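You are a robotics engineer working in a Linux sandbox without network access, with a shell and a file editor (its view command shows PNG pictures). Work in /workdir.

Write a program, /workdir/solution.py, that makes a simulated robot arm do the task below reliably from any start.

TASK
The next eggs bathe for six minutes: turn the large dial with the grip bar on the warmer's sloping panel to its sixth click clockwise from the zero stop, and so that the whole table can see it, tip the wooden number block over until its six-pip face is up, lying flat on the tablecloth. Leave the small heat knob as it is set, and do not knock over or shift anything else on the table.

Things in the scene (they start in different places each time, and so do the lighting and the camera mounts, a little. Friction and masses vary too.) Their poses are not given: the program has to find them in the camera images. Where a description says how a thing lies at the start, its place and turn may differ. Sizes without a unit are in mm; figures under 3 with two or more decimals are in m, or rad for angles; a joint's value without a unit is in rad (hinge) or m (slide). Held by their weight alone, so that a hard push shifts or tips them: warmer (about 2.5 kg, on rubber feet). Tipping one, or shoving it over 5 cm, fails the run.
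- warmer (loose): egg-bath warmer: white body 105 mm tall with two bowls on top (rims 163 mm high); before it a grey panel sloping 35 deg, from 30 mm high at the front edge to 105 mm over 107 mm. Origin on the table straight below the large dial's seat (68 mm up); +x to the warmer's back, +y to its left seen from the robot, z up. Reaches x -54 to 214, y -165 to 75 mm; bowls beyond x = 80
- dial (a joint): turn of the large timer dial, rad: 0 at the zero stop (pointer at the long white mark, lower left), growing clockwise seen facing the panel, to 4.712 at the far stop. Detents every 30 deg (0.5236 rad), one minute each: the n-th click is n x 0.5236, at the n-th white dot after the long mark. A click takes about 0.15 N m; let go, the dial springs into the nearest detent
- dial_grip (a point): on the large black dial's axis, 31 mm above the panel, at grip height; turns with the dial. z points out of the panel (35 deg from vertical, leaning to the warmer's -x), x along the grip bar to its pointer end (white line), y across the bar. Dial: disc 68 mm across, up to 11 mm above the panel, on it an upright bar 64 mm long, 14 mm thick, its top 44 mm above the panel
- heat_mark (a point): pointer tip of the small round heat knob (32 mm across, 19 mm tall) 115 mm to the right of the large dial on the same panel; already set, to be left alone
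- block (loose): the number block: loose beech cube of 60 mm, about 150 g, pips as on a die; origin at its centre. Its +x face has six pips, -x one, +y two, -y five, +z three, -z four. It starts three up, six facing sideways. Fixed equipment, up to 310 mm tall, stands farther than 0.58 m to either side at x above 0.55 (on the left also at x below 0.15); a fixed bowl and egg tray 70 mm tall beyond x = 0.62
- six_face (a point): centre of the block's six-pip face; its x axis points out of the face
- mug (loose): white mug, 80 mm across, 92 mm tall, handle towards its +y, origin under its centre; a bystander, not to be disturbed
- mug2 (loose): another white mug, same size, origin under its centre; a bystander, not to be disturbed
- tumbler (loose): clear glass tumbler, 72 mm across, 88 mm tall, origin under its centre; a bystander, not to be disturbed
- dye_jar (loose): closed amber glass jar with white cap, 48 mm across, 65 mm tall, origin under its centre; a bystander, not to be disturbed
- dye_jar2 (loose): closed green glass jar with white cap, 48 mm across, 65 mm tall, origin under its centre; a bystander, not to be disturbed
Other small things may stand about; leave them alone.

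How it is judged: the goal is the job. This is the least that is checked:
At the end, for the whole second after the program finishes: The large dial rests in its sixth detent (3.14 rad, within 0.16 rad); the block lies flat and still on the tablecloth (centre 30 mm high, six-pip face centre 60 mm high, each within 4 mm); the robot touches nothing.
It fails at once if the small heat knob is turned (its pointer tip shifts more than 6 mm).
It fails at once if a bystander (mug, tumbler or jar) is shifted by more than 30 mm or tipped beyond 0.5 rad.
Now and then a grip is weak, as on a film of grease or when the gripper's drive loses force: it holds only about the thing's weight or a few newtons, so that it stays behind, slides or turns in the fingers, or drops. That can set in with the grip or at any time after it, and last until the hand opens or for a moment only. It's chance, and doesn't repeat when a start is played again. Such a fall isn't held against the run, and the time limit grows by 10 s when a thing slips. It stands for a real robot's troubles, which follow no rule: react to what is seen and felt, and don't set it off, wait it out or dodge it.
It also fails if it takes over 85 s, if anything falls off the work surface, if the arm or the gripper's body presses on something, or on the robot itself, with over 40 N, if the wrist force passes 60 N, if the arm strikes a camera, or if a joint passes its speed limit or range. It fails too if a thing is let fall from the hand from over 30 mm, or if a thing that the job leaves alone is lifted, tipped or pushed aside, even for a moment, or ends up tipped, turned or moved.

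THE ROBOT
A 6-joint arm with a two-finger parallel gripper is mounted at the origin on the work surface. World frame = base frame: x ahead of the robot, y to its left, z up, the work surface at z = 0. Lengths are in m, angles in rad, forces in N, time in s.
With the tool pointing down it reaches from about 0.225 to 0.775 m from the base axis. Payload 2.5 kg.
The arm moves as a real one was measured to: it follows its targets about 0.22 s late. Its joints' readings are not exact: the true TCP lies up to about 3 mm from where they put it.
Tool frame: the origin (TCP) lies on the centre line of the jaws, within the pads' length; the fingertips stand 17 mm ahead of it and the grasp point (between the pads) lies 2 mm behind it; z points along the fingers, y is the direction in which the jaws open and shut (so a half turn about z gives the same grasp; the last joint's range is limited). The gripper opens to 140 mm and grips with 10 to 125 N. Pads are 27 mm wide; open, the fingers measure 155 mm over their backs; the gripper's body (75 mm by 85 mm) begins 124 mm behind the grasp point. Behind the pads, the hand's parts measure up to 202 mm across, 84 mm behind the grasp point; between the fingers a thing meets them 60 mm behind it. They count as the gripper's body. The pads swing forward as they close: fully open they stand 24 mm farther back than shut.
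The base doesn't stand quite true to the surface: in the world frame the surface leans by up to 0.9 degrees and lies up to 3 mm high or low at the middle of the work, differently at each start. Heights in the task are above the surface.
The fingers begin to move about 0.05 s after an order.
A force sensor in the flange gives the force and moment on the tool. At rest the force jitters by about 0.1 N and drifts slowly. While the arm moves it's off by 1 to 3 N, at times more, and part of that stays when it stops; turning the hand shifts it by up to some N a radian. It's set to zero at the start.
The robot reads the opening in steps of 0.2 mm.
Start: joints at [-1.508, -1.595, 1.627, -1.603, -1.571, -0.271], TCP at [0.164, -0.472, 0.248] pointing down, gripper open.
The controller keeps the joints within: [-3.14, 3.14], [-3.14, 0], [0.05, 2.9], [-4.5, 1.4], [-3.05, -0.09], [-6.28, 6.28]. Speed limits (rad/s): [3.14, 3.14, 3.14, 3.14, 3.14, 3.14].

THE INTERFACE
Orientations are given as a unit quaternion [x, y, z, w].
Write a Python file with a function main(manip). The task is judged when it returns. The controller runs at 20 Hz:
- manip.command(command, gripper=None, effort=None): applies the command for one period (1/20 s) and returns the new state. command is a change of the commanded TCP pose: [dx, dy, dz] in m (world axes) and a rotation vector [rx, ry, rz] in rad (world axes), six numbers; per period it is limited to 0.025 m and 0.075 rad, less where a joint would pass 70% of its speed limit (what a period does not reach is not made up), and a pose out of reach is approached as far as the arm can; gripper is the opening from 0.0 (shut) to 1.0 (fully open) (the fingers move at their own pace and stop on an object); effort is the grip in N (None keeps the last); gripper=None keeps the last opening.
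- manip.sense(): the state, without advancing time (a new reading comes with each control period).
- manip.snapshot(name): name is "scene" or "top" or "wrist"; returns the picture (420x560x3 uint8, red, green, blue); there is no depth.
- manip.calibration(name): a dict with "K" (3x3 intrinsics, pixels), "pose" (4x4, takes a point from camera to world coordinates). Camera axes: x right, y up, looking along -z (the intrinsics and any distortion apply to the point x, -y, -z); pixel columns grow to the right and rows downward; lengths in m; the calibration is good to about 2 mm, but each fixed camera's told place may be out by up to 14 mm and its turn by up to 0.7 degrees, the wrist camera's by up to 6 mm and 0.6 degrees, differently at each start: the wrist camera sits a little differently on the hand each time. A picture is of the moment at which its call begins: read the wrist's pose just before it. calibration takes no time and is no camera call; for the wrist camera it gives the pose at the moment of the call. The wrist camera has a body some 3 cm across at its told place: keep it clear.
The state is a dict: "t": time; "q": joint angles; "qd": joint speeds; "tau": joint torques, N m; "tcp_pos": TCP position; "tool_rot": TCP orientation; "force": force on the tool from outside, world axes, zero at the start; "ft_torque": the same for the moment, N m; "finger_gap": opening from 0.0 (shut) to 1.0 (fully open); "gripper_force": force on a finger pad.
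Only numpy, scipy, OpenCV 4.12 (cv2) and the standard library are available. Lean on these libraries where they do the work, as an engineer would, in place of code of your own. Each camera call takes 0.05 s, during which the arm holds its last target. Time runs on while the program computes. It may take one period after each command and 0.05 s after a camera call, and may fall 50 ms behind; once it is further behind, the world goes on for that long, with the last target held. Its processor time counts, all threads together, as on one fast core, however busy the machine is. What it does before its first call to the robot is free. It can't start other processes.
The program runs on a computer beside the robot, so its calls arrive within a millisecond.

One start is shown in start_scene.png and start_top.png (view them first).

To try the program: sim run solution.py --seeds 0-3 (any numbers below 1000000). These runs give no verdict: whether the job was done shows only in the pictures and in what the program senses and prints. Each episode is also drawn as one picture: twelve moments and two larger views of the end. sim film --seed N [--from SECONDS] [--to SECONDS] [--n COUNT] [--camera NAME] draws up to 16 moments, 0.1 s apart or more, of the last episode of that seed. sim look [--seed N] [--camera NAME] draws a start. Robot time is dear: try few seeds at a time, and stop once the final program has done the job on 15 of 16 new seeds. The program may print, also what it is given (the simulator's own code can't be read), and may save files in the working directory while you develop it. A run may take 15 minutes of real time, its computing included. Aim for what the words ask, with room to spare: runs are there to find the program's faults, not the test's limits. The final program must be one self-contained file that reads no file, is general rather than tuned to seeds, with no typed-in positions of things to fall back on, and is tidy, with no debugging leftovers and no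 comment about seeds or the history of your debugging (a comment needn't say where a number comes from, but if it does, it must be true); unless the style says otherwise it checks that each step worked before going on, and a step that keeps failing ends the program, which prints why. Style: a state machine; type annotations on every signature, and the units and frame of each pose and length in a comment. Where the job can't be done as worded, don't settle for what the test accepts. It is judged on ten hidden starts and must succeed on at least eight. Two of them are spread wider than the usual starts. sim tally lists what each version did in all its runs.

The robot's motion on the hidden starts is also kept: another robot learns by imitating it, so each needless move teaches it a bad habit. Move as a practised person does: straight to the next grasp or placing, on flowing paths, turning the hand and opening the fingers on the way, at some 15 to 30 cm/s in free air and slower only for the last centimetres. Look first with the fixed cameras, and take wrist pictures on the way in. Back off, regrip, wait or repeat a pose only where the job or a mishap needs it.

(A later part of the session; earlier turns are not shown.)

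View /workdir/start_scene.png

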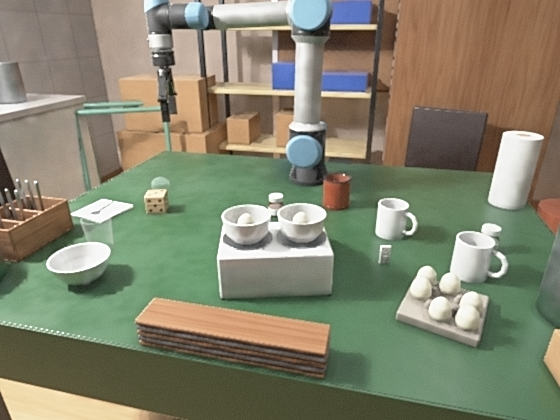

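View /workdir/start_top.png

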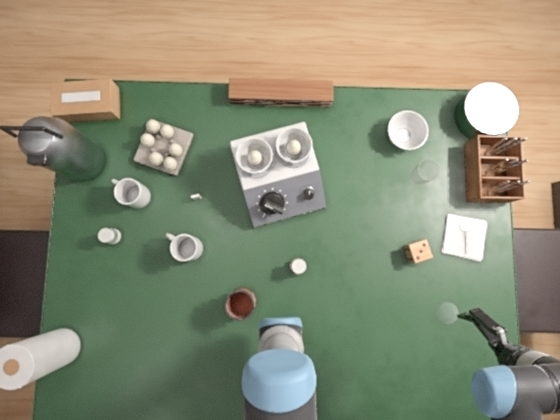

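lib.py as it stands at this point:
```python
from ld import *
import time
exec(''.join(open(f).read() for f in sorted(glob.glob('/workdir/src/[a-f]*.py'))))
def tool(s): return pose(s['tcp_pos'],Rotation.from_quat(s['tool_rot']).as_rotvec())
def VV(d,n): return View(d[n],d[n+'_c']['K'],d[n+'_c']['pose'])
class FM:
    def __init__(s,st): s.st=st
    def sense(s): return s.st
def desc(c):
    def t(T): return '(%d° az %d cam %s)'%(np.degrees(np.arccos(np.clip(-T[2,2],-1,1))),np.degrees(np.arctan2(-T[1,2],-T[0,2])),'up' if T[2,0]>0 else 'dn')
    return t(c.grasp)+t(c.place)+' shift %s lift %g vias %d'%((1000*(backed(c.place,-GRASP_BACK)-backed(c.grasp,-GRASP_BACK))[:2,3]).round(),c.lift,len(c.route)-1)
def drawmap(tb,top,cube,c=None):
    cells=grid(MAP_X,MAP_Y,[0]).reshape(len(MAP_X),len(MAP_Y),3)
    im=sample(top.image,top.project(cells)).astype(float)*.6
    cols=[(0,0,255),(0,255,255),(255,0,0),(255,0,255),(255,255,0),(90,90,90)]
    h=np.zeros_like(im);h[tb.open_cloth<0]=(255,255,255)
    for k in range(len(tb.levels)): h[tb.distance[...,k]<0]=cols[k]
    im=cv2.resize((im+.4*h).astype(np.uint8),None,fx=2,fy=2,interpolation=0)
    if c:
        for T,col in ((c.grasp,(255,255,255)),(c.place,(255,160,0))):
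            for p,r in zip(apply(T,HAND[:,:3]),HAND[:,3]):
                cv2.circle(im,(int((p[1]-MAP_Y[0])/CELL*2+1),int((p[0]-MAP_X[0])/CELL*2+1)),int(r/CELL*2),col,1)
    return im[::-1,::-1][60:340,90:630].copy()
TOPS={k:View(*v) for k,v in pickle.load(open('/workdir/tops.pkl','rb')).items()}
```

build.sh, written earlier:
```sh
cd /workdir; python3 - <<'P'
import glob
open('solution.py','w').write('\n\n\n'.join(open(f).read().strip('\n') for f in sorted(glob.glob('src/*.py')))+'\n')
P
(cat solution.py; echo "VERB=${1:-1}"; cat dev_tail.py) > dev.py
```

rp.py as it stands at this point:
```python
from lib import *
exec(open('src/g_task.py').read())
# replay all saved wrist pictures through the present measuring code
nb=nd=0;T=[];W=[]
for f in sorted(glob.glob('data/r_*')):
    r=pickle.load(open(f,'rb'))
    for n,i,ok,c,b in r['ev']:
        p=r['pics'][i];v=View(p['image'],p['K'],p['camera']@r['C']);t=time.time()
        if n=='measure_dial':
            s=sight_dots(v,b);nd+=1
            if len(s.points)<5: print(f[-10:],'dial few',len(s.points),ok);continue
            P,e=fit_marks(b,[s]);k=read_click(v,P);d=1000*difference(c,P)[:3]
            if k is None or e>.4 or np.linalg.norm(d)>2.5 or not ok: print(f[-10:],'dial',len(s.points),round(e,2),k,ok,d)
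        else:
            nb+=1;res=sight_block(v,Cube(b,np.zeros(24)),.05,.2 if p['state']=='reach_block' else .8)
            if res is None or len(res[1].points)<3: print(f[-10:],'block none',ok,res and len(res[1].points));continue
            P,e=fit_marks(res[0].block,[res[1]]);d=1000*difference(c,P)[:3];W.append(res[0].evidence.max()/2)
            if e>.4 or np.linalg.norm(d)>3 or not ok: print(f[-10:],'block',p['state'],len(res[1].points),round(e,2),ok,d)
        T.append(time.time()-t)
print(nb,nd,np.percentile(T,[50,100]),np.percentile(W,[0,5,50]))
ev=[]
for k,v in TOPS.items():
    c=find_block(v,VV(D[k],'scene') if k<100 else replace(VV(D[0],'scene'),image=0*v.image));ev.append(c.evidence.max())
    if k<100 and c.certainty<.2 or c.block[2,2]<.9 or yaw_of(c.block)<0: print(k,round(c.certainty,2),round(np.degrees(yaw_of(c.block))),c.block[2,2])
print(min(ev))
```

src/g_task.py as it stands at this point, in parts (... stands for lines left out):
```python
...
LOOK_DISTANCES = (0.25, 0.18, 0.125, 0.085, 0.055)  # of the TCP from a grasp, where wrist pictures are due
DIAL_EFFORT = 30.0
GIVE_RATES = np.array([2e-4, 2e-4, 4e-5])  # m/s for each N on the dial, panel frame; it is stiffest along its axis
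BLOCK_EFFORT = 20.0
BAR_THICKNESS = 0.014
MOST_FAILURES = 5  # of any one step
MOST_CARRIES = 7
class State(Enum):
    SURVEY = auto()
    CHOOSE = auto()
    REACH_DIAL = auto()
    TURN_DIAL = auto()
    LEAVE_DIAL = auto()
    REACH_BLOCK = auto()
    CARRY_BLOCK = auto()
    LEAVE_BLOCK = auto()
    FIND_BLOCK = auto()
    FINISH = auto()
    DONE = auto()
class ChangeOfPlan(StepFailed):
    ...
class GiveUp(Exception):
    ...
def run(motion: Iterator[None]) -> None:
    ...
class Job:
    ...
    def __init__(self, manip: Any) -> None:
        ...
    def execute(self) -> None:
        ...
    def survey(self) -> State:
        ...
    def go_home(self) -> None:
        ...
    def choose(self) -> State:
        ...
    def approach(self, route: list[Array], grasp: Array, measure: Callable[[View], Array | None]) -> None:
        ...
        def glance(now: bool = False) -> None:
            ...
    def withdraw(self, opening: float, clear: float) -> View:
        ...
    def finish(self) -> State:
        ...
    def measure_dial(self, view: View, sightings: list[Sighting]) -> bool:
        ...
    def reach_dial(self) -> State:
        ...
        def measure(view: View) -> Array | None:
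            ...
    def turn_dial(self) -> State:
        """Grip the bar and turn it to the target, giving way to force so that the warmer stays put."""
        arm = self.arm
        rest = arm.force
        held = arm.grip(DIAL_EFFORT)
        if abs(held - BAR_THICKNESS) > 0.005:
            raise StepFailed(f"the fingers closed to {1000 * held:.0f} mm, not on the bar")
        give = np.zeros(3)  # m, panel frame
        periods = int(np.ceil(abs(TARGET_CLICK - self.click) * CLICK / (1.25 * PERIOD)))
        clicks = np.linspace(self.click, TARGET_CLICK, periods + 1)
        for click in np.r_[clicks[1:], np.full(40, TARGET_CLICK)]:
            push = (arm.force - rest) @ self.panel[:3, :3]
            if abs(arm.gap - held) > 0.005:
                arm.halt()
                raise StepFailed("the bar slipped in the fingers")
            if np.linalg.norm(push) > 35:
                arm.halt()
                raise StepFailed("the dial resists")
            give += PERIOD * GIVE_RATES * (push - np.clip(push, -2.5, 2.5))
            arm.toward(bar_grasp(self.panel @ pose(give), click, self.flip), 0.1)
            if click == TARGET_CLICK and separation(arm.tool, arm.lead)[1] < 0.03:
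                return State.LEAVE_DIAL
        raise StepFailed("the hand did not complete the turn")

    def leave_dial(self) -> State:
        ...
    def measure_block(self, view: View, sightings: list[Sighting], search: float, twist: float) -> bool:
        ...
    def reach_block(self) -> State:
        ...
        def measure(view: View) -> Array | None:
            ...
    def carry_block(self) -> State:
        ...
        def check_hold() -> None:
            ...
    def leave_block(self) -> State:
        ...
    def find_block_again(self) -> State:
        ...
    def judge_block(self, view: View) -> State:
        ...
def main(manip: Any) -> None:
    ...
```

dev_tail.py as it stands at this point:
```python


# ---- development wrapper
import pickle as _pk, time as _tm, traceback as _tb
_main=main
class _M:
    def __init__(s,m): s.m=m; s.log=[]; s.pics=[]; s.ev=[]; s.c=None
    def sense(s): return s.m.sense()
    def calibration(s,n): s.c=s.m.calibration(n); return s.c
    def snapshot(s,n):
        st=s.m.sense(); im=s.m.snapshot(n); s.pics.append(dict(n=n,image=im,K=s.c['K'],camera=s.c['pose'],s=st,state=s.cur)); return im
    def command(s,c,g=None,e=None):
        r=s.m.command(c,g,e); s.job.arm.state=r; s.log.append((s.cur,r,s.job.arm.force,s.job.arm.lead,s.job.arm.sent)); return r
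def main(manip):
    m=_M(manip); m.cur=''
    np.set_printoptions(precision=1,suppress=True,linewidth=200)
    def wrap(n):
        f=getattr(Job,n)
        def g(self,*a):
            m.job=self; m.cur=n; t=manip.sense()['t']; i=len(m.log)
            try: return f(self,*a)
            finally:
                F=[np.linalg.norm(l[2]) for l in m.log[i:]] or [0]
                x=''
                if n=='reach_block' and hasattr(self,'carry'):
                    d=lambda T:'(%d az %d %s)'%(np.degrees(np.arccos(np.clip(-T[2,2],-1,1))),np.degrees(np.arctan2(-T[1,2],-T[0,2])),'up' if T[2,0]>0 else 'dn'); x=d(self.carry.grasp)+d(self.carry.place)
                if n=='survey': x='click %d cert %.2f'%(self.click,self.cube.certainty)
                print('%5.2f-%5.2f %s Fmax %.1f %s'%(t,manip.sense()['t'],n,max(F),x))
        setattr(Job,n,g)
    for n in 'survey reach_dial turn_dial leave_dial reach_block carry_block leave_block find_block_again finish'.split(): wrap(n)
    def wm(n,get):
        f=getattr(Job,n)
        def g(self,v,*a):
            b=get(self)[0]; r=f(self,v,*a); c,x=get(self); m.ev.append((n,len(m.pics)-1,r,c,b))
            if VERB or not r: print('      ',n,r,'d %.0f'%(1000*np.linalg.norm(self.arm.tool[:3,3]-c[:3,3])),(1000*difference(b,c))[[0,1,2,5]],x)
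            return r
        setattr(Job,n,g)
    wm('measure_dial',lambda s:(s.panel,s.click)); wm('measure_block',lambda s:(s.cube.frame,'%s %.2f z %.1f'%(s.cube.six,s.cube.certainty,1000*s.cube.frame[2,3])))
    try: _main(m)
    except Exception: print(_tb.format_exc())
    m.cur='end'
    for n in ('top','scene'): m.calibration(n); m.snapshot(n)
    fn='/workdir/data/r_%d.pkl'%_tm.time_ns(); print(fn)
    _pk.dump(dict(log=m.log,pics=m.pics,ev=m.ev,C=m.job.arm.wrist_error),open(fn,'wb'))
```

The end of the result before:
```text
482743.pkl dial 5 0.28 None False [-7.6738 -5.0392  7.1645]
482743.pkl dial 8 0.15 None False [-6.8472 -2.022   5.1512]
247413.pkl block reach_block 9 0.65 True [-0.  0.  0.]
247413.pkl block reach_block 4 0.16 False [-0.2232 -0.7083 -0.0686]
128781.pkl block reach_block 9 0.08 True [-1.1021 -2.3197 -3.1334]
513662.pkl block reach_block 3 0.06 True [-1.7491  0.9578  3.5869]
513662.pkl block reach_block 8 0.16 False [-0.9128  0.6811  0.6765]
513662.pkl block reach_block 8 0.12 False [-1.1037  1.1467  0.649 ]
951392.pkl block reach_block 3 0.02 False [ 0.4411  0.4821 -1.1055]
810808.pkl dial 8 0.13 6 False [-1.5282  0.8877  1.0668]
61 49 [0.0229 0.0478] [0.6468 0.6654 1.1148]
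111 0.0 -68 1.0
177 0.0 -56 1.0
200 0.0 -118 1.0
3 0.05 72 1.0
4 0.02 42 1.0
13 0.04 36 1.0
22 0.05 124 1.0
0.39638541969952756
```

```bash
cd /workdir; python3 - <<'E'
def R(a,b):
    global s
    assert s.count(a)==1,a
    s=s.replace(a,b)
s=open('src/g_task.py').read()
R('''< 0.03:
                return State.LEAVE_DIAL''','''< 0.03:
                self.click = TARGET_CLICK
                return State.LEAVE_DIAL''')
open('src/g_task.py','w').write(s)
s=open('dev_tail.py').read()
R("        r=s.m.command(c,g,e)","""        s.n[s.cur]=n=s.n.get(s.cur,0)+1
        if s.cur=='carry_block' and 'drop' in INJ and n==INJ['drop']: s.until=n+INJ['len']
        if s.cur=='carry_block' and n<s.until: g=.47
        if s.cur=='turn_dial' and 'dial' in INJ and INJ['dial']<n<INJ['dial']+4: g=.25
        r=s.m.command(c,g,e)""")
R("s.c=None","s.c=None; s.n={}; s.until=0")
R("            try: return f(self,*a)\n","""            try:
                if n=='leave_block' and INJ.pop('lost',0):
                    f(self,*a); INJ['lost2']=1; raise StepFailed('injected')
                if n=='find_block_again' and INJ.pop('lost2',0):
                    f(self,*a); raise StepFailed('injected')
                r=f(self,*a)
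                if n=='survey' and INJ.pop('six',0):
                    c=self.cube; k=np.abs(CUBE_TURNS-CUBE_TURNS[c.evidence.argmax()]@np.diag([-1,-1,1])).sum((1,2)).argmin(); c.evidence[k]=c.evidence.max()+.02
                return r
""")
open('dev_tail.py','w').write(s)
E
sed -i 's/echo "VERB=${1:-1}";/echo "VERB=${1:-1}"; echo "INJ=dict($2)";/' build.sh
sh build.sh 0 "six=1,dial=30"; cp dev.py dev1.py; sh build.sh 0 "drop=27,len=6,lost=1"; cp dev.py dev2.py; sh build.sh 0 "drop=33,len=3,dial=14"; cp dev.py dev3.py
sim run dev1.py --seeds 300-301 >o1 & sim run dev2.py --seeds 302-302 >o2 & sim run dev3.py --seeds 303-303 > o3; wait; cat o1 o2 o3
```

```text
seed 300: ran (21.35 s, 0.4 s of it while the program computed)
  peaks (forces smoothed over 0.04 s; joint_speed as a share of its limit): {'wrist_N': 12.34, 'joint_speed': 0.55}
  printed:
     0.00- 0.44 survey Fmax 0.0 click 0 cert 0.02
     0.44- 1.59 reach_block Fmax 2.2 (44 az -96 dn)(45 az 83 up)
    REACH_BLOCK: the six is on another face than it seemed from afar
     1.59- 4.55 reach_block Fmax 2.2 (44 az 88 up)(45 az -91 dn)
     4.55- 7.20 carry_block Fmax 7.0 
     7.20- 8.00 leave_block Fmax 13.9 
     8.00-12.05 reach_dial Fmax 2.2 
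    12.05-13.65 turn_dial Fmax 9.9 
    TURN_DIAL: the bar slipped in the fingers
    13.65-14.45 leave_dial Fmax 2.6 
    LEAVE_DIAL: the dial stands at click 2
    14.45-16.25 reach_dial Fmax 1.8 
    16.25-18.75 turn_dial Fmax 16.3 
    18.75-19.60 leave_dial Fmax 5.1 
    Done: the dial is at its sixth click and the block lies six up
    19.60-19.95 finish Fmax 2.7 
    /workdir/data/r_1799225351004312457.pkl
seed 301: ran (21.97 s, 0.23 s of it while the program computed)
  peaks (forces smoothed over 0.04 s; joint_speed as a share of its limit): {'wrist_N': 11.16, 'joint_speed': 0.45}
  printed:
     0.00- 0.38 survey Fmax 0.0 click 0 cert 0.02
     0.38- 1.93 reach_block Fmax 2.1 (45 az -126 up)(45 az 53 dn)
    REACH_BLOCK: the six is on another face than it seemed from afar
     1.93- 4.88 reach_block Fmax 2.5 (44 az 52 dn)(45 az -127 up)
     4.88- 7.47 carry_block Fmax 9.9 
     7.47- 8.28 leave_block Fmax 14.9 
     8.28-12.68 reach_dial Fmax 1.9 
    12.68-14.28 turn_dial Fmax 11.5 
    TURN_DIAL: the bar slipped in the fingers
    14.28-15.07 leave_dial Fmax 2.1 
    LEAVE_DIAL: the dial stands at click 2
    15.07-16.88 reach_dial Fmax 1.7 
    16.88-19.38 turn_dial Fmax 22.0 
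    19.38-20.23 leave_dial Fmax 5.6 
    Done: the dial is at its sixth click and the block lies six up
    20.23-20.57 finish Fmax 1.1 
    /workdir/data/r_1799225356457787779.pkl
seed 300 drawn, picture: /workdir/pics/film_38_300.png
seed 301 drawn, picture: /workdir/pics/film_38_301.png
2 run
seed 302: ran (28.22 s, 0.37 s of it while the program computed)
  peaks (forces smoothed over 0.04 s; joint_speed as a share of its limit): {'wrist_N': 15.39, 'joint_speed': 0.5}
  printed:
     0.00- 0.31 survey Fmax 0.0 click 3 cert 0.61
     0.31- 3.96 reach_dial Fmax 2.7 
     3.96- 6.06 turn_dial Fmax 15.9 
     6.06- 6.91 leave_dial Fmax 4.0 
     6.91-10.86 reach_block Fmax 2.4 (44 az 114 dn)(45 az -66 up)
    10.86-12.86 carry_block Fmax 8.9 
    12.86-13.66 leave_block Fmax 24.9 
    LEAVE_BLOCK: injected
    13.66-14.41 find_block_again Fmax 1.3 
    FIND_BLOCK: injected
    14.41-18.02 survey Fmax 2.1 click 6 cert 0.65
    18.02-23.07 reach_block Fmax 2.4 (44 az 114 dn)(45 az -66 up)
    23.07-25.67 carry_block Fmax 6.2 
    25.67-26.47 leave_block Fmax 14.9 
    Done: the dial is at its sixth click and the block lies six up
    26.47-26.82 finish Fmax 1.0 
    /workdir/data/r_1799225362718718700.pkl
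seed 302 drawn, picture: /workdir/pics/film_36_302.png
1 run
seed 303: ran (18.76 s, 0.31 s of it while the program computed)
  peaks (forces smoothed over 0.04 s; joint_speed as a share of its limit): {'wrist_N': 18.28, 'joint_speed': 0.59}
  printed:
     0.00- 0.46 survey Fmax 0.0 click 0 cert 0.42
     0.46- 3.26 reach_block Fmax 2.7 (44 az 112 up)(45 az -68 dn)
     3.26- 5.16 carry_block Fmax 9.0 
    CARRY_BLOCK: the block met something before it was down
     5.16- 5.96 leave_block Fmax 8.1 
     5.96- 9.46 reach_dial Fmax 2.1 
     9.46-10.26 turn_dial Fmax 16.2 
    TURN_DIAL: the bar slipped in the fingers
    10.26-11.06 leave_dial Fmax 2.0 
    LEAVE_DIAL: the dial stands at click 0
    11.06-12.81 reach_dial Fmax 1.9 
    12.81-16.16 turn_dial Fmax 18.8 
    16.16-17.01 leave_dial Fmax 4.1 
    Done: the dial is at its sixth click and the block lies six up
    17.01-17.36 finish Fmax 2.0 
    /workdir/data/r_1799225355203345956.pkl
seed 303 drawn, picture: /workdir/pics/film_39_303.png
1 run
```

```bash
cd /workdir; cat > chk.py <<'E'
from lib import *
import sys
o=[]
for f in sorted(glob.glob('data/r_*'))[int(sys.argv[1]):]:
    r=pickle.load(open(f,'rb'));p0=r['pics'][0];p1=r['pics'][-2]
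    v0=View(p0['image'],p0['K'],p0['camera']);P=find_warmer(v0)
    a,b=brightness(p0['image']),brightness(p1['image'])
    # shift of each white thing between the first and the last picture
    cov=cv2.morphologyEx((greenness(p0['image'])<.02).astype(np.uint8),cv2.MORPH_OPEN,disc(1))&cv2.dilate(work_area(v0),disc(10))
    n,l,st,c=cv2.connectedComponentsWithStats(cov);res=[]
    pts=[c[k] for k in range(1,n) if 15<st[k,4]<2200]+[v0.project(apply(PANEL@np.eye(4),np.zeros((1,3)))[0]*0+apply(P@np.linalg.inv(PANEL),np.array([[.15,y,.16]]))[0]) for y in (.015,-.105)]
    hp=lambda g:g-cv2.GaussianBlur(g,(0,0),3)
    for u in pts:
        A,B=(cv2.getRectSubPix(hp(g),(36,36),tuple(map(float,u))) for g in (a,b));W=np.eye(2,3,dtype=np.float32)
        try: cc,W=cv2.findTransformECC(A,B,W,cv2.MOTION_TRANSLATION)
        except cv2.error: cc=0
        res.append('%.1f'%(np.hypot(*W[:,2])*3.1) if cc>.85 else '?')
    print(f[-10:-4],'moved mm',' '.join(res[:-2]),'| warmer',res[-2:])
    d=np.dstack([a,b,b]).astype(np.uint8)[90:300,80:490]
    ws=[p for p in r['pics'] if p['n']=='wrist']
    def last(states,fr):
        p=[p for p in ws if p['state'] in states][-1];return cv2.resize(p['image'][130:330,160:360],(210,210))
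    o.append(cv2.putText(np.hstack([d,last(('leave_dial',),0),last(('leave_block','find_block_again'),0)]),f[-10:-4],(3,205),0,.5,(255,255,0),1))
mont(o,2)
E
python3 chk.py -4
```

View /workdir/m.png

```bash
cd /workdir; sh build.sh 0; cat solution.py; awk 'length>120' solution.py
```

```text
312457 moved mm 0.0 0.0 0.0 0.1 0.2 0.1 0.3 0.3 2.7 0.8 0.0 ? ? | warmer ['0.0', '0.1']
345956 moved mm 0.1 0.2 0.1 0.6 0.4 0.1 1.0 ? 1.3 0.1 0.1 ? ? ? 0.3 | warmer ['0.1', '0.1']
787779 moved mm 0.0 0.1 0.1 0.3 0.0 0.1 0.1 0.4 ? ? ? | warmer ['0.1', '0.1']
718700 moved mm 0.1 0.2 0.1 0.0 ? 0.1 0.2 ? 0.9 0.2 ? ? ? 0.2 | warmer ['0.6', '0.0']
```

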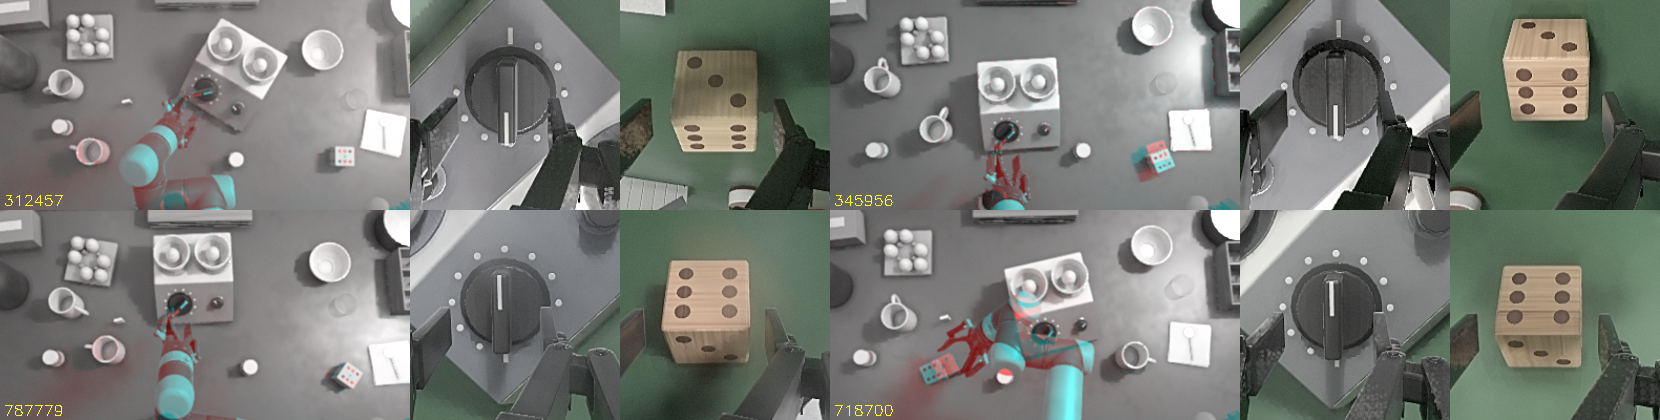

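```text
"""Set the egg warmer's timer dial to its sixth click and tip the number block six up.

Units are m, rad, N and s unless a comment says otherwise. A pose is a 4x4 matrix that takes
points from a thing's own frame to the world (robot base) frame unless another frame is named.
"""
from __future__ import annotations

from collections import deque
from collections.abc import Callable, Iterator
from dataclasses import dataclass, replace
from enum import Enum, auto
from typing import Any

import cv2
import numpy as np
from scipy.optimize import least_squares
from scipy.spatial.transform import Rotation

Array = np.ndarray
cv2.setNumThreads(1)


class StepFailed(Exception):
    """A step's check did not pass; the message says why."""


# ---------------------------------------------------------------- geometry

def pose(position: Any = (0, 0, 0), rotvec: Any = (0, 0, 0)) -> Array:
    """Pose from a position (m) and a rotation vector (rad), both in the parent frame."""
    result = np.eye(4)
    result[:3, :3] = cv2.Rodrigues(np.array(rotvec, float))[0]
    result[:3, 3] = position
    return result


def upright(x: float, y: float, z: float, yaw: float) -> Array:
    """Pose at x, y, z (m, world), turned by yaw (rad) about the vertical."""
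    return pose((x, y, z), (0, 0, yaw))


def yaw_of(frame: Array) -> float:
    """Heading (rad, world) of a pose's x axis."""
    return float(np.arctan2(frame[1, 0], frame[0, 0]))


def apply(poses: Array, points: Array) -> Array:
    """Points (n x 3, m) taken through one pose, or through each of a stack of poses."""
    return points @ np.swapaxes(poses[..., :3, :3], -1, -2) + poses[..., None, :3, 3]


def moved(start: Array, shift: Any) -> Array:
    """The pose shifted by a vector (m, world)."""
    return pose(shift) @ start


def backed(tool: Array, distance: float) -> Array:
    """The tool pose drawn back along its fingers by a distance (m)."""
    return tool @ pose((0, 0, -distance))


def difference(start: Array, end: Array) -> Array:
    """Shift (m) and rotation vector (rad) from one pose to another, in world axes."""
    turn = Rotation.from_matrix(end[:3, :3] @ start[:3, :3].T).as_rotvec()
    return np.r_[end[:3, 3] - start[:3, 3], turn]


def separation(start: Array, end: Array) -> tuple[float, float]:
    """Distance (m) and angle (rad) between two poses."""
    change = difference(start, end)
    return float(np.linalg.norm(change[:3])), float(np.linalg.norm(change[3:]))


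def advanced(start: Array, change: Array) -> Array:
    """The pose after a change as given by difference()."""
    result = pose(start[:3, 3] + change[:3], change[3:])
    result[:3, :3] = result[:3, :3] @ start[:3, :3]
    return result


def grid(*axes: Any) -> Array:
    """All combinations of the given coordinates, one to a row."""
    return np.stack(np.meshgrid(*axes, indexing="ij"), -1).reshape(-1, len(axes)).astype(float)


def circle(angles: Array) -> Array:
    """Unit vectors (n x 2) at the given angles (rad)."""
    return np.stack([np.cos(angles), np.sin(angles)], -1)


# ---------------------------------------------------------------- cameras

@dataclass
class View:
    """A picture with its calibration."""
    image: Array   # rows x columns x RGB
    K: Array       # intrinsics, pixels
    camera: Array  # pose of the camera, world

    def project(self, points: Array) -> Array:
        """Pixels (column, row) of world points (m)."""
        local = (points - self.camera[:3, 3]) @ self.camera[:3, :3]
        return self.K[:2, 2] + local[..., :2] / local[..., 2:] * (-self.K[0, 0], self.K[1, 1])

    def at_height(self, pixel: Array, z: float) -> Array:
        """World point (m) seen at a pixel, if it is z (m) high."""
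        ray = self.camera[:3, :3] @ (np.linalg.solve(self.K, [*pixel, 1.0]) * (1, -1, -1))
        return self.camera[:3, 3] + ray * (z - self.camera[2, 3]) / ray[2]

    def scale(self, point: Array) -> float:
        """Pixels per metre at a world point (m)."""
        depth = (self.camera[:3, 3] - point) @ self.camera[:3, 2]
        return self.K[0, 0] / max(depth, 0.05)

    def shows(self, point: Array, margin: float) -> bool:
        """Whether a world point (m) is in the picture, with a margin (m) around it."""
        pixel, border = self.project(point), margin * self.scale(point)
        ahead = (self.camera[:3, 3] - point) @ self.camera[:3, 2] > 0.1
        return bool(ahead and np.all(pixel > border) and np.all(pixel < np.array(self.image.shape[1::-1]) - border))


def sample(image: Array, pixels: Array) -> Array:
    """Interpolated values of a float32 image at an array of pixels (column, row)."""
    flat = pixels.reshape(-1, pixels.shape[-2], 2).astype(np.float32)
    values = cv2.remap(image, flat, None, cv2.INTER_LINEAR, borderMode=cv2.BORDER_REPLICATE)
    return values.reshape(pixels.shape[:-1] + image.shape[2:])


def brightness(image: Array) -> Array:
    """Grey values, 0 to 255."""
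    return cv2.cvtColor(image, cv2.COLOR_RGB2GRAY).astype(np.float32)


def greenness(image: Array) -> Array:
    """Excess of green over red and blue, as a share of green: high on the tablecloth."""
    red, green, blue = cv2.split(cv2.GaussianBlur(image.astype(np.float32), (0, 0), 0.7))
    return (green - np.maximum(red, blue)) / (green + 10)


def disc(radius: float) -> Array:
    """Round structuring element; the radius is in pixels."""
    return cv2.getStructuringElement(cv2.MORPH_ELLIPSE, (2 * int(round(radius)) + 1,) * 2)


def work_area(top: View) -> Array:
    """Mask of the part of the top picture that shows table ahead of the robot and in its reach."""
    arc = circle(np.radians(np.linspace(-75, 75, 21)))
    border = np.vstack([0.8 * arc, 0.22 * arc[::-1]])
    mask = np.zeros(top.image.shape[:2], np.uint8)
    return cv2.fillPoly(mask, [top.project(np.c_[border, np.full(len(border), 0.06)]).astype(np.int32)], 1)


# ---------------------------------------------------------------- finding the warmer

SLOPE = np.radians(35)
CLICK = np.pi / 6
TARGET_CLICK = 6
ZERO_ANGLE = np.radians(135)  # of the zero mark, anticlockwise from straight up the panel
# Panel frame in the warmer's frame: origin at the dial's seat, x up the slope, z out of the panel.
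PANEL = pose((0, 0, 0.068), (0, -SLOPE, 0))
KNOB = np.array([0, -0.115, 0.019])  # top of the heat knob, panel frame


def panel_ring(radius: float, angles: Array, height: float = 0.0) -> Array:
    """Points (m, panel frame) on a circle about the dial's axis, at a height above the panel."""
    return np.c_[radius * circle(angles), np.full(len(angles), height)]


def find_warmer(top: View) -> Array:
    """Pose of the panel, from the warmer's outline, grey panel and black dial seen from above."""
    grey = np.log(brightness(top.image) + 10)
    cloth = np.clip(greenness(top.image) / 0.08, 0, 1)
    width = int(0.23 * top.scale(np.array([0.5, 0, 0.1]))) | 1
    bulk = cv2.blur(cloth, (2 * width + 1,) * 2) - 2 * cv2.blur(cloth, (width, width))
    bulk[work_area(top) == 0] = -9.0

    # Probes in the warmer's frame: its upper surfaces, and the table just beyond their edges.
    across = np.linspace(-0.158, 0.068, 12)
    slope = apply(PANEL, grid([-0.056, 0.058], across, [0]))
    deck = grid([0.061, 0.206], across, [0.105])
    along = np.linspace(-0.04, 0.2, 12)
    heights = np.minimum(0.105, 0.068 + along * np.tan(SLOPE))
    sides = [np.c_[along, np.full(12, y), heights] for y in (-0.158, 0.068, -0.175, 0.085)]
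    inside = np.vstack([slope, deck, *sides[:2]])
    outside = np.vstack([*sides[2:], grid([-0.064], across, [0.03])])
    dial = apply(PANEL, panel_ring(0.027, np.arange(12) * CLICK, 0.011))
    surround = apply(PANEL, panel_ring(0.042, np.arange(12) * CLICK))

    def scores(places: Array) -> Array:
        """How well each row of x, y (m, world) and yaw explains the picture."""
        poses = np.tile(np.eye(4), (len(places), 1, 1))
        poses[:, :3, :3] = Rotation.from_euler("z", places[:, 2:]).as_matrix()
        poses[:, :2, 3] = places[:, :2]

        def mean(image: Array, points: Array) -> Array:
            return sample(image, top.project(apply(poses, points))).mean(1)

        return (mean(cloth, outside) - 2 * mean(cloth, inside)
                + np.minimum(mean(grey, deck[:12]) - mean(grey, slope[12:]), 0.8)
                + np.minimum(mean(grey, surround) - mean(grey, dial), 1.0))

    places = []
    for _ in range(3):  # the bulkiest things on the cloth, at every turn
        pixel = cv2.minMaxLoc(bulk)[3]
        cv2.circle(bulk, pixel, width // 2, -9.0, -1)
        x, y, _ = top.at_height(np.array(pixel), 0.09)
        near = np.linspace(-0.024, 0.024, 5)
        middles = grid(x + near, y + near, np.radians(np.arange(-180, 180, 6)))
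        middles[:, :2] -= 0.08 * circle(middles[:, 2]) - 0.045 * circle(middles[:, 2] + np.pi / 2)
        places.append(middles)
    places = np.vstack(places)
    for step in (0.004, 0.002):
        offsets = step * np.arange(-3, 4)
        places = places[scores(places).argmax()] + grid(offsets, offsets, 5 * offsets)
    score = scores(places)
    if score.max() < 0.8:
        raise StepFailed("the warmer is not in the top picture")
    x, y, yaw = places[score >= score.max() - 0.03].mean(0)
    return upright(x, y, 0, yaw) @ PANEL


# ---------------------------------------------------------------- close-range measuring

PAD_HALF_WIDTH = 0.0135
PAD_THICKNESS = 0.0075
OPEN_TIP = np.array([0.070, -0.007])  # y and z of a fully open pad's inner tip edge, tool frame


def calibrate_wrist(view: View, tool: Array) -> Array:
    """True pose of the wrist camera in the frame of its told pose, from the open pads' outlines."""
    (inner, tip), half = OPEN_TIP, PAD_HALF_WIDTH
    outer = inner + PAD_THICKNESS
    corners = np.array([[-half, inner, tip - 0.025], [-half, inner, tip], [half, inner, tip],
                        [half, outer, tip], [half, outer, tip - 0.035]])
    shares = np.linspace(0.2, 0.8, 8)[:, None, None]
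    outline = (corners[:-1] + shares * np.diff(corners, axis=0)).reshape(-1, 3)
    ahead = outline + 0.01 * np.tile(np.diff(corners, axis=0), (len(shares), 1))
    outline, ahead = (apply(tool, np.vstack([p, p * (1, -1, 1)])) for p in (outline, ahead))
    pixels = view.project(outline)
    normals = (view.project(ahead) - pixels) @ [[0, 1], [-1, 0]]
    normals /= np.linalg.norm(normals, axis=1, keepdims=True)
    colour = cv2.GaussianBlur(np.log(view.image.astype(np.float32) + 20), (0, 0), 0.6)

    def contrast(at: Array, across: Array) -> Array:
        """Colour step across the outline at the given pixels."""
        return np.linalg.norm(sample(colour, at + 0.7 * across) - sample(colour, at - 0.7 * across), axis=-1)

    shifts = grid(np.arange(-16, 17), np.arange(-16, 17))
    for pad in np.split(np.arange(len(pixels)), 2):
        support = np.minimum(contrast(pixels[pad] + shifts[:, None], normals[pad]), 0.3).sum(1)
        pixels[pad] += shifts[support.argmax()]
    steps = np.linspace(-1.5, 1.5, 13)
    profile = contrast(pixels + steps[:, None, None] * normals, normals)
    pixels += steps[profile.argmax(0), None] * normals

    def misfit(change: Array) -> Array:
        seen = replace(view, camera=view.camera @ pose(change[:3], change[3:])).project(outline)
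        return np.r_[((seen - pixels) * normals).sum(1), change[:3] / 0.004, change[3:] / 0.005]

    fit = least_squares(misfit, np.zeros(6), loss="soft_l1", f_scale=0.7, x_scale=0.003)
    if np.median(np.abs(fit.fun)) > 1.0 or np.linalg.norm(fit.x[:3]) > 0.012:
        print("the pads' outlines are unclear; using the wrist camera's told pose")
        return np.eye(4)
    return pose(fit.x[:3], fit.x[3:])


@dataclass
class Sighting:
    """Marks on a thing, found in one picture."""
    view: View
    points: Array  # n x 3, m, in the thing's frame
    pixels: Array  # n x 2


def match_marks(view: View, thing: Array, points: Array, found: Array, search: float) -> Sighting:
    """Pair a thing's marks (m, its frame) with found spots, under the best shift within search (m)."""
    expected, scale = view.project(apply(thing, points)), view.scale(thing[:3, 3])
    found = found[np.linalg.norm(found - view.project(thing[:3, 3]), axis=1) < (search + 0.06) * scale]
    offsets = found[None] - expected[:, None]
    shifts = offsets[np.linalg.norm(offsets, axis=-1) < search * scale]
    if not len(shifts):
        return Sighting(view, points[:0], found[:0])
    misses = np.linalg.norm(offsets - shifts[:, None, None], axis=-1) / (0.005 * scale)
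    best = misses[np.minimum(misses.min(2), 1).sum(1).argmin()]
    paired = best.min(1) < 1
    return Sighting(view, points[paired], found[best.argmin(1)[paired]])


def fit_marks(guess: Array, sightings: list[Sighting]) -> tuple[Array, float]:
    """The guessed pose, shifted and turned about the vertical to fit the sightings, and the
    median misfit (pixels) left in the last of them."""
    def place(change: Array) -> Array:
        return advanced(guess, np.r_[change[:3], 0, 0, change[3]])

    def misfit(change: Array) -> Array:
        thing = place(change)
        errors = [(s.view.project(apply(thing, s.points)) - s.pixels).ravel() for s in sightings]
        return np.concatenate([[change[2] / 0.03], *errors])  # a weak pull toward the guessed height

    fit = least_squares(misfit, np.zeros(4), loss="soft_l1", f_scale=0.5, x_scale=(1, 1, 1, 20), max_nfev=15)
    return place(fit.x), float(np.median(np.abs(fit.fun[-sightings[-1].pixels.size:])))


DOT_RADIUS = 0.003
DOTS = panel_ring(0.047, ZERO_ANGLE - CLICK * np.arange(1, 10))
BAR_TOP = 0.044  # above the panel


def sight_dots(view: View, panel: Array) -> Sighting:
    """The white dots around the dial."""
    radius = DOT_RADIUS * view.scale(panel[:3, 3])
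    grey = cv2.GaussianBlur(np.log(brightness(view.image) + 10), (0, 0), 0.6 * radius)
    peaks = (grey == cv2.dilate(grey, disc(1.5 * radius))) & (grey - cv2.GaussianBlur(grey, (0, 0), 1.5 * radius) > 0.04)
    found = np.argwhere(peaks)[:, ::-1].astype(float)
    if len(found):
        middle = grey[peaks]
        before, after = (sample(grey, found + side * np.eye(2)[:, None]) for side in (-1, 1))
        found += (0.5 * (before - after) / np.minimum(before + after - 2 * middle, -1e-6)).T
    return match_marks(view, panel, DOTS, found, 0.04)


def read_click(view: View, panel: Array) -> int | None:
    """The detent that the white line on the dial's bar points at, or None if it can't be seen."""
    clicks = np.arange(10)
    ways = circle(ZERO_ANGLE - CLICK * clicks)
    grey = np.log(brightness(view.image) + 10)

    def along(aside: float) -> Array:
        """Grey values (shift, click, radius) along lines on the bar's top, aside (m) of its middle."""
        flat = np.linspace(0.008, 0.026, 7)[:, None] * ways[:, None] + aside * (ways @ [[0, 1], [-1, 0]])[:, None]
        points = np.concatenate([flat, np.full(flat.shape[:2] + (1,), BAR_TOP)], -1)
        return sample(grey, view.project(apply(panel, points + shifts[:, None, None])))
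< truncated lines 333-1017 >
...ion through to its end."""
    for _ in motion:
        pass


class Job:
    """The state machine: each state's method does its step, checks it and returns the next state."""

    panel: Array   # pose of the warmer's panel, world
    click: int     # where the dial is believed to be
    flip: float    # which way round the dial's bar is held, 0 or pi
    cube: Cube
    carry: Carry
    landed: Array | None  # pose, world, the block was set down at if the carry went well
    table: Table
    mapped: Array  # the block's centre as the table's map has it, m, world

    def __init__(self, manip: Any) -> None:
        self.arm = Arm(manip)
        self.dial_set = False
        self.block_moved = False
        self.calibrated = False
        self.carries = 0

    def execute(self) -> None:
        """Run the states, recovering from a failed step until too many have failed."""
        steps: dict[State, tuple[Callable[[], State], State]] = {  # the step, and what follows its failure
            State.SURVEY: (self.survey, State.SURVEY),
            State.CHOOSE: (self.choose, State.CHOOSE),
            State.REACH_DIAL: (self.reach_dial, State.SURVEY),
            State.TURN_DIAL: (self.turn_dial, State.LEAVE_DIAL),
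            State.LEAVE_DIAL: (self.leave_dial, State.REACH_DIAL),
            State.REACH_BLOCK: (self.reach_block, State.SURVEY),
            State.CARRY_BLOCK: (self.carry_block, State.LEAVE_BLOCK),
            State.LEAVE_BLOCK: (self.leave_block, State.FIND_BLOCK),
            State.FIND_BLOCK: (self.find_block_again, State.SURVEY),
            State.FINISH: (self.finish, State.DONE),
        }
        state, failures = State.SURVEY, dict.fromkeys(State, 0)
        while state is not State.DONE:
            step, recovery = steps[state]
            try:
                state = step()
            except StepFailed as error:
                failures[state] += 1
                print(f"{state.name}: {error}")
                if failures[state] >= MOST_FAILURES:
                    raise GiveUp(f"{state.name} failed {MOST_FAILURES} times, last because {error}") from error
                state = State.CHOOSE if isinstance(error, ChangeOfPlan) else recovery

    # ---- looking and choosing

    def survey(self) -> State:
        """Find everything with the fixed cameras, with the arm at home and out of their way."""
        arm = self.arm
        if not np.allclose(arm.lead, arm.home):
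            self.go_home()
        top, scene = arm.look("top"), arm.look("scene")
        if not self.calibrated:
            arm.wrist_error, self.calibrated = calibrate_wrist(arm.look("wrist"), arm.tool), True
        self.panel = find_warmer(top)
        self.click = read_click(top, self.panel) or 0
        self.cube = find_block(top, scene)
        self.table = Table(top, self.panel, self.cube.frame)
        self.mapped, self.block_moved = self.cube.frame[:3, 3], False
        return State.CHOOSE

    def go_home(self) -> None:
        """Return to the start pose."""
        arm = self.arm
        cost, route = plan_route(self.table, arm, self.cube.frame[:3, 3], arm.home, [])
        if cost == np.inf:
            raise StepFailed("there is no clear path back to the start pose")
        for waypoint in route:
            run(arm.travel(waypoint, FREE_SPEED))
        run(arm.settle(0.005, 0.02))

    def choose(self) -> State:
        """Go to the nearer of the jobs that are left."""
        jobs = [(np.linalg.norm(thing[:3, 3] - self.arm.lead[:3, 3]), state) for done, thing, state in (
            (self.dial_set, self.panel, State.REACH_DIAL), (self.cube.six_up, self.cube.frame, State.REACH_BLOCK))
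            if not done]
        return min(jobs, key=lambda job: job[0])[1] if jobs else State.FINISH

    # ---- moves shared by both jobs

    def approach(self, route: list[Array], grasp: Array, measure: Callable[[View], Array | None]) -> None:
        """Follow a route and come in to a grasp (tool poses, world), correcting the grasp by what
        measure() makes of wrist pictures taken on the way."""
        arm = self.arm
        arm.free = True
        due, fixes = deque(LOOK_DISTANCES), 0

        def glance(now: bool = False) -> None:
            nonlocal grasp, fixes
            distance, angle = separation(arm.tool, grasp)
            if now or (due and distance < due[0] and angle < 0.8 and arm.sees(grasp[:3, 3])):
                while due and distance < due[0] + 0.01:
                    due.popleft()
                corrected = measure(arm.look("wrist"))
                if corrected is not None:
                    grasp, fixes = corrected, fixes + 1

        entry = np.linalg.inv(grasp) @ route[-1]
        for via in route[:-1]:
            for _ in arm.travel(via, FREE_SPEED):
                glance()
        for offset, speed in ((entry, FREE_SPEED), (pose((0, 0, -LINE_UP)), 0.16)):
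            while not arm.toward(grasp @ offset, speed):
                glance()
        if not fixes:
            for _ in arm.settle(0.01, 0.05):
                glance()
                if fixes:
                    break
        if not fixes:
            glance(now=True)
        if not fixes:
            run(arm.travel(grasp @ entry, FREE_SPEED))
            raise StepFailed("the wrist camera does not show the thing to grasp")
        while separation(arm.lead, grasp)[1] > 0.1:
            arm.toward(backed(grasp, LINE_UP), 0.16)

        rest = arm.force
        while not arm.toward(grasp, 0.08):
            glance()
        for _ in arm.settle(0.002, 0.015):
            if np.linalg.norm(arm.force - rest) > 15:
                arm.halt()
                run(arm.travel(grasp @ entry, 0.16))
                raise StepFailed("the fingers ran into something")

    def withdraw(self, opening: float, clear: float) -> View:
        """Open the fingers to an opening (m), draw back once they are clear (m) apart, and take a
        wrist picture on the way."""
        arm = self.arm
        arm.release(opening, clear)
        run(arm.travel(backed(arm.lead, WAY_OUT), 0.18))
        run(arm.settle(WAY_OUT - 0.04, np.pi))
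        return arm.look("wrist")

    def finish(self) -> State:
        """Let the hand come to rest, clear of everything."""
        run(self.arm.settle(0.005, 0.05))
        print("Done: the dial is at its sixth click and the block lies six up")
        return State.DONE

    # ---- the dial

    def measure_dial(self, view: View, sightings: list[Sighting]) -> bool:
        """Update the panel's pose and the dial's click from a wrist picture; False if it shows neither."""
        sighting = sight_dots(view, self.panel)
        if len(sighting.points) < 5:
            return False
        panel, misfit = fit_marks(self.panel, sightings[-2:] + [sighting])
        click = read_click(view, panel)
        if misfit > 0.8 or click is None:
            return False
        sightings.append(sighting)
        self.panel, self.click = panel, click
        return True

    def reach_dial(self) -> State:
        """Bring the open fingers astride the dial's bar."""
        planned = self.click
        self.flip, route = plan_dial(self.table, self.arm, self.cube.frame[:3, 3], self.panel, planned)
        sightings: list[Sighting] = []

        def measure(view: View) -> Array | None:
            if not self.measure_dial(view, sightings):
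                return None
            if self.click == TARGET_CLICK:
                self.dial_set = True
                raise ChangeOfPlan("the dial is at its target already")
            return bar_grasp(self.panel, self.click, self.flip)

        self.arm.opening = DIAL_OPENING
        self.approach(route, bar_grasp(self.panel, planned, self.flip), measure)
        return State.TURN_DIAL

    def turn_dial(self) -> State:
        """Grip the bar and turn it to the target, giving way to force so that the warmer stays put."""
        arm = self.arm
        rest = arm.force
        held = arm.grip(DIAL_EFFORT)
        if abs(held - BAR_THICKNESS) > 0.005:
            raise StepFailed(f"the fingers closed to {1000 * held:.0f} mm, not on the bar")
        give = np.zeros(3)  # m, panel frame
        periods = int(np.ceil(abs(TARGET_CLICK - self.click) * CLICK / (1.25 * PERIOD)))
        clicks = np.linspace(self.click, TARGET_CLICK, periods + 1)
        for click in np.r_[clicks[1:], np.full(40, TARGET_CLICK)]:
            push = (arm.force - rest) @ self.panel[:3, :3]
            if abs(arm.gap - held) > 0.005:
                arm.halt()
                raise StepFailed("the bar slipped in the fingers")
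            if np.linalg.norm(push) > 35:
                arm.halt()
                raise StepFailed("the dial resists")
            give += PERIOD * GIVE_RATES * (push - np.clip(push, -2.5, 2.5))
            arm.toward(bar_grasp(self.panel @ pose(give), click, self.flip), 0.1)
            if click == TARGET_CLICK and separation(arm.tool, arm.lead)[1] < 0.03:
                self.click = TARGET_CLICK
                return State.LEAVE_DIAL
        raise StepFailed("the hand did not complete the turn")

    def leave_dial(self) -> State:
        """Let go of the bar and read the dial."""
        view = self.withdraw(DIAL_OPENING, 0.045)
        if not self.measure_dial(view, []):
            run(self.arm.settle(0.005, 0.05))
            if not self.measure_dial(self.arm.look("wrist"), []):
                raise StepFailed("the dial can't be read")
        if self.click != TARGET_CLICK:
            raise StepFailed(f"the dial stands at click {self.click}")
        self.dial_set = True
        return State.CHOOSE

    # ---- the block

    def measure_block(self, view: View, sightings: list[Sighting], search: float, twist: float) -> bool:
        """Update the cube from a wrist picture, looking within search (m) and twist (rad) of where
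        it is expected; False if the picture doesn't show it lying flat."""
        result = sight_block(view, self.cube, search, twist)
        if result is None or len(result[1].points) < 3:
            return False
        seen, sighting = result
        turn = np.linalg.inv(seen.frame) @ seen.block
        sighting.points = apply(turn, sighting.points)
        frame, misfit = fit_marks(seen.frame, sightings[-2:] + [sighting])
        if misfit > 0.8 or abs(frame[2, 3] - HALF) > 0.02:
            return False
        sightings.append(sighting)
        self.cube = Cube(frame, seen.evidence)
        if not self.block_moved:
            self.table.shift = frame[:3, 3] - self.mapped
        return True

    def reach_block(self) -> State:
        """Bring the open fingers astride the block, leaning so that the hand can tip it."""
        if self.cube.six[2] > 0.5:
            raise StepFailed("it is unclear whether the six is up")
        self.carry = carry = plan_carry(self.table, self.arm, self.cube, may_move=self.carries < 2)
        six = self.cube.six
        sightings: list[Sighting] = []

        def measure(view: View) -> Array | None:
            if not self.measure_block(view, sightings, 0.05, 0.2):
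                return None
            if self.cube.six @ six < 0.5 and self.cube.certainty > 0.3:
                raise ChangeOfPlan("the six is on another face than it seemed from afar")
            grasp = self.cube.frame @ np.linalg.inv(carry.cube) @ carry.grasp
            if arm_clearance(self.table, grasp[None])[0] < LEAST_CLEARANCE:
                raise ChangeOfPlan("the grasp is tighter than it seemed from afar")
            return grasp

        self.arm.opening = BLOCK_OPENING
        self.approach(carry.route, carry.grasp, measure)
        return State.CARRY_BLOCK

    def carry_block(self) -> State:
        """Grip the block, raise it a little, turn it and set it down by feel."""
        arm, carry = self.arm, self.carry
        grasp = arm.lead
        place = moved(carry.place, (self.cube.frame - carry.cube)[:3, 3])
        self.block_moved, self.landed = True, None
        rest = arm.force
        held = arm.grip(BLOCK_EFFORT)
        if abs(held - 2 * HALF) > 0.006:
            raise StepFailed(f"the fingers closed to {1000 * held:.0f} mm, not on the block's sides")

        def check_hold() -> None:
            if arm.gap < held - 0.006:
                arm.halt()
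                raise StepFailed("the block slipped out of the fingers")
            if np.linalg.norm(arm.force - rest) > (8 if arm.free else 20):
                arm.halt()
                raise StepFailed("the block met something before it was down")

        _, raised, over, _ = carry_legs(grasp, place, carry.lift)
        for goal, speed in ((raised, 0.12), (over, 0.2), (moved(place, (0, 0, 0.005)), 0.07)):
            for _ in arm.travel(goal, speed):
                arm.free = arm.tool[2, 3] > grasp[2, 3] + 0.008
                check_hold()
        arm.free, hanging = False, arm.force[2]
        for _ in arm.travel(moved(place, (0, 0, -0.015)), 0.012):
            if arm.force[2] - hanging > 5:
                arm.halt()
                self.landed = arm.tool @ np.linalg.inv(grasp) @ self.cube.block
                return State.LEAVE_BLOCK
            check_hold()
        raise StepFailed("the block did not meet the table")

    def leave_block(self) -> State:
        """Let go of the block and see how it lies."""
        self.carries += 1
        between = (self.arm.tool @ pose((0, 0, GRASP_BACK)))[:2, 3]
        jaws = self.arm.tool[:3, 1]
        frame = upright(*between, self.cube.frame[2, 3], np.arctan2(jaws[1], jaws[0]))
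        self.cube = Cube(frame, np.zeros(len(CUBE_TURNS)))
        if self.landed is not None:  # a carry without mishap counts as some evidence
            expected = (frame[:3, :3] @ CUBE_TURNS * self.landed[:3, :3]).sum((1, 2)).argmax()
            self.cube.evidence[expected] = 0.25
        return self.judge_block(self.withdraw(BLOCK_OPENING, BLOCK_OPENING - 0.008))

    def find_block_again(self) -> State:
        """Look for the block from farther up."""
        arm = self.arm
        run(arm.travel(moved(backed(arm.lead, 0.02), (0, 0, 0.03)), 0.18))
        run(arm.settle(0.01, 0.05))
        return self.judge_block(arm.look("wrist"))

    def judge_block(self, view: View) -> State:
        """Find the block afresh in a wrist picture, and go for it again unless it lies six up."""
        if not self.measure_block(view, [], 0.15, np.pi / 4):
            raise StepFailed("the wrist camera does not show the block lying flat")
        if self.cube.six_up:
            return State.CHOOSE
        if self.carries >= MOST_CARRIES:
            raise GiveUp(f"the six is not up after {self.carries} tries")
        return State.REACH_BLOCK


def main(manip: Any) -> None:
    """Do the job."""
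    try:
        Job(manip).execute()
    except GiveUp as reason:
        print(f"Giving up: {reason}")
    peaks = (grey == cv2.dilate(grey, disc(1.5 * radius))) & (grey - cv2.GaussianBlur(grey, (0, 0), 1.5 * radius) > 0.04)
```

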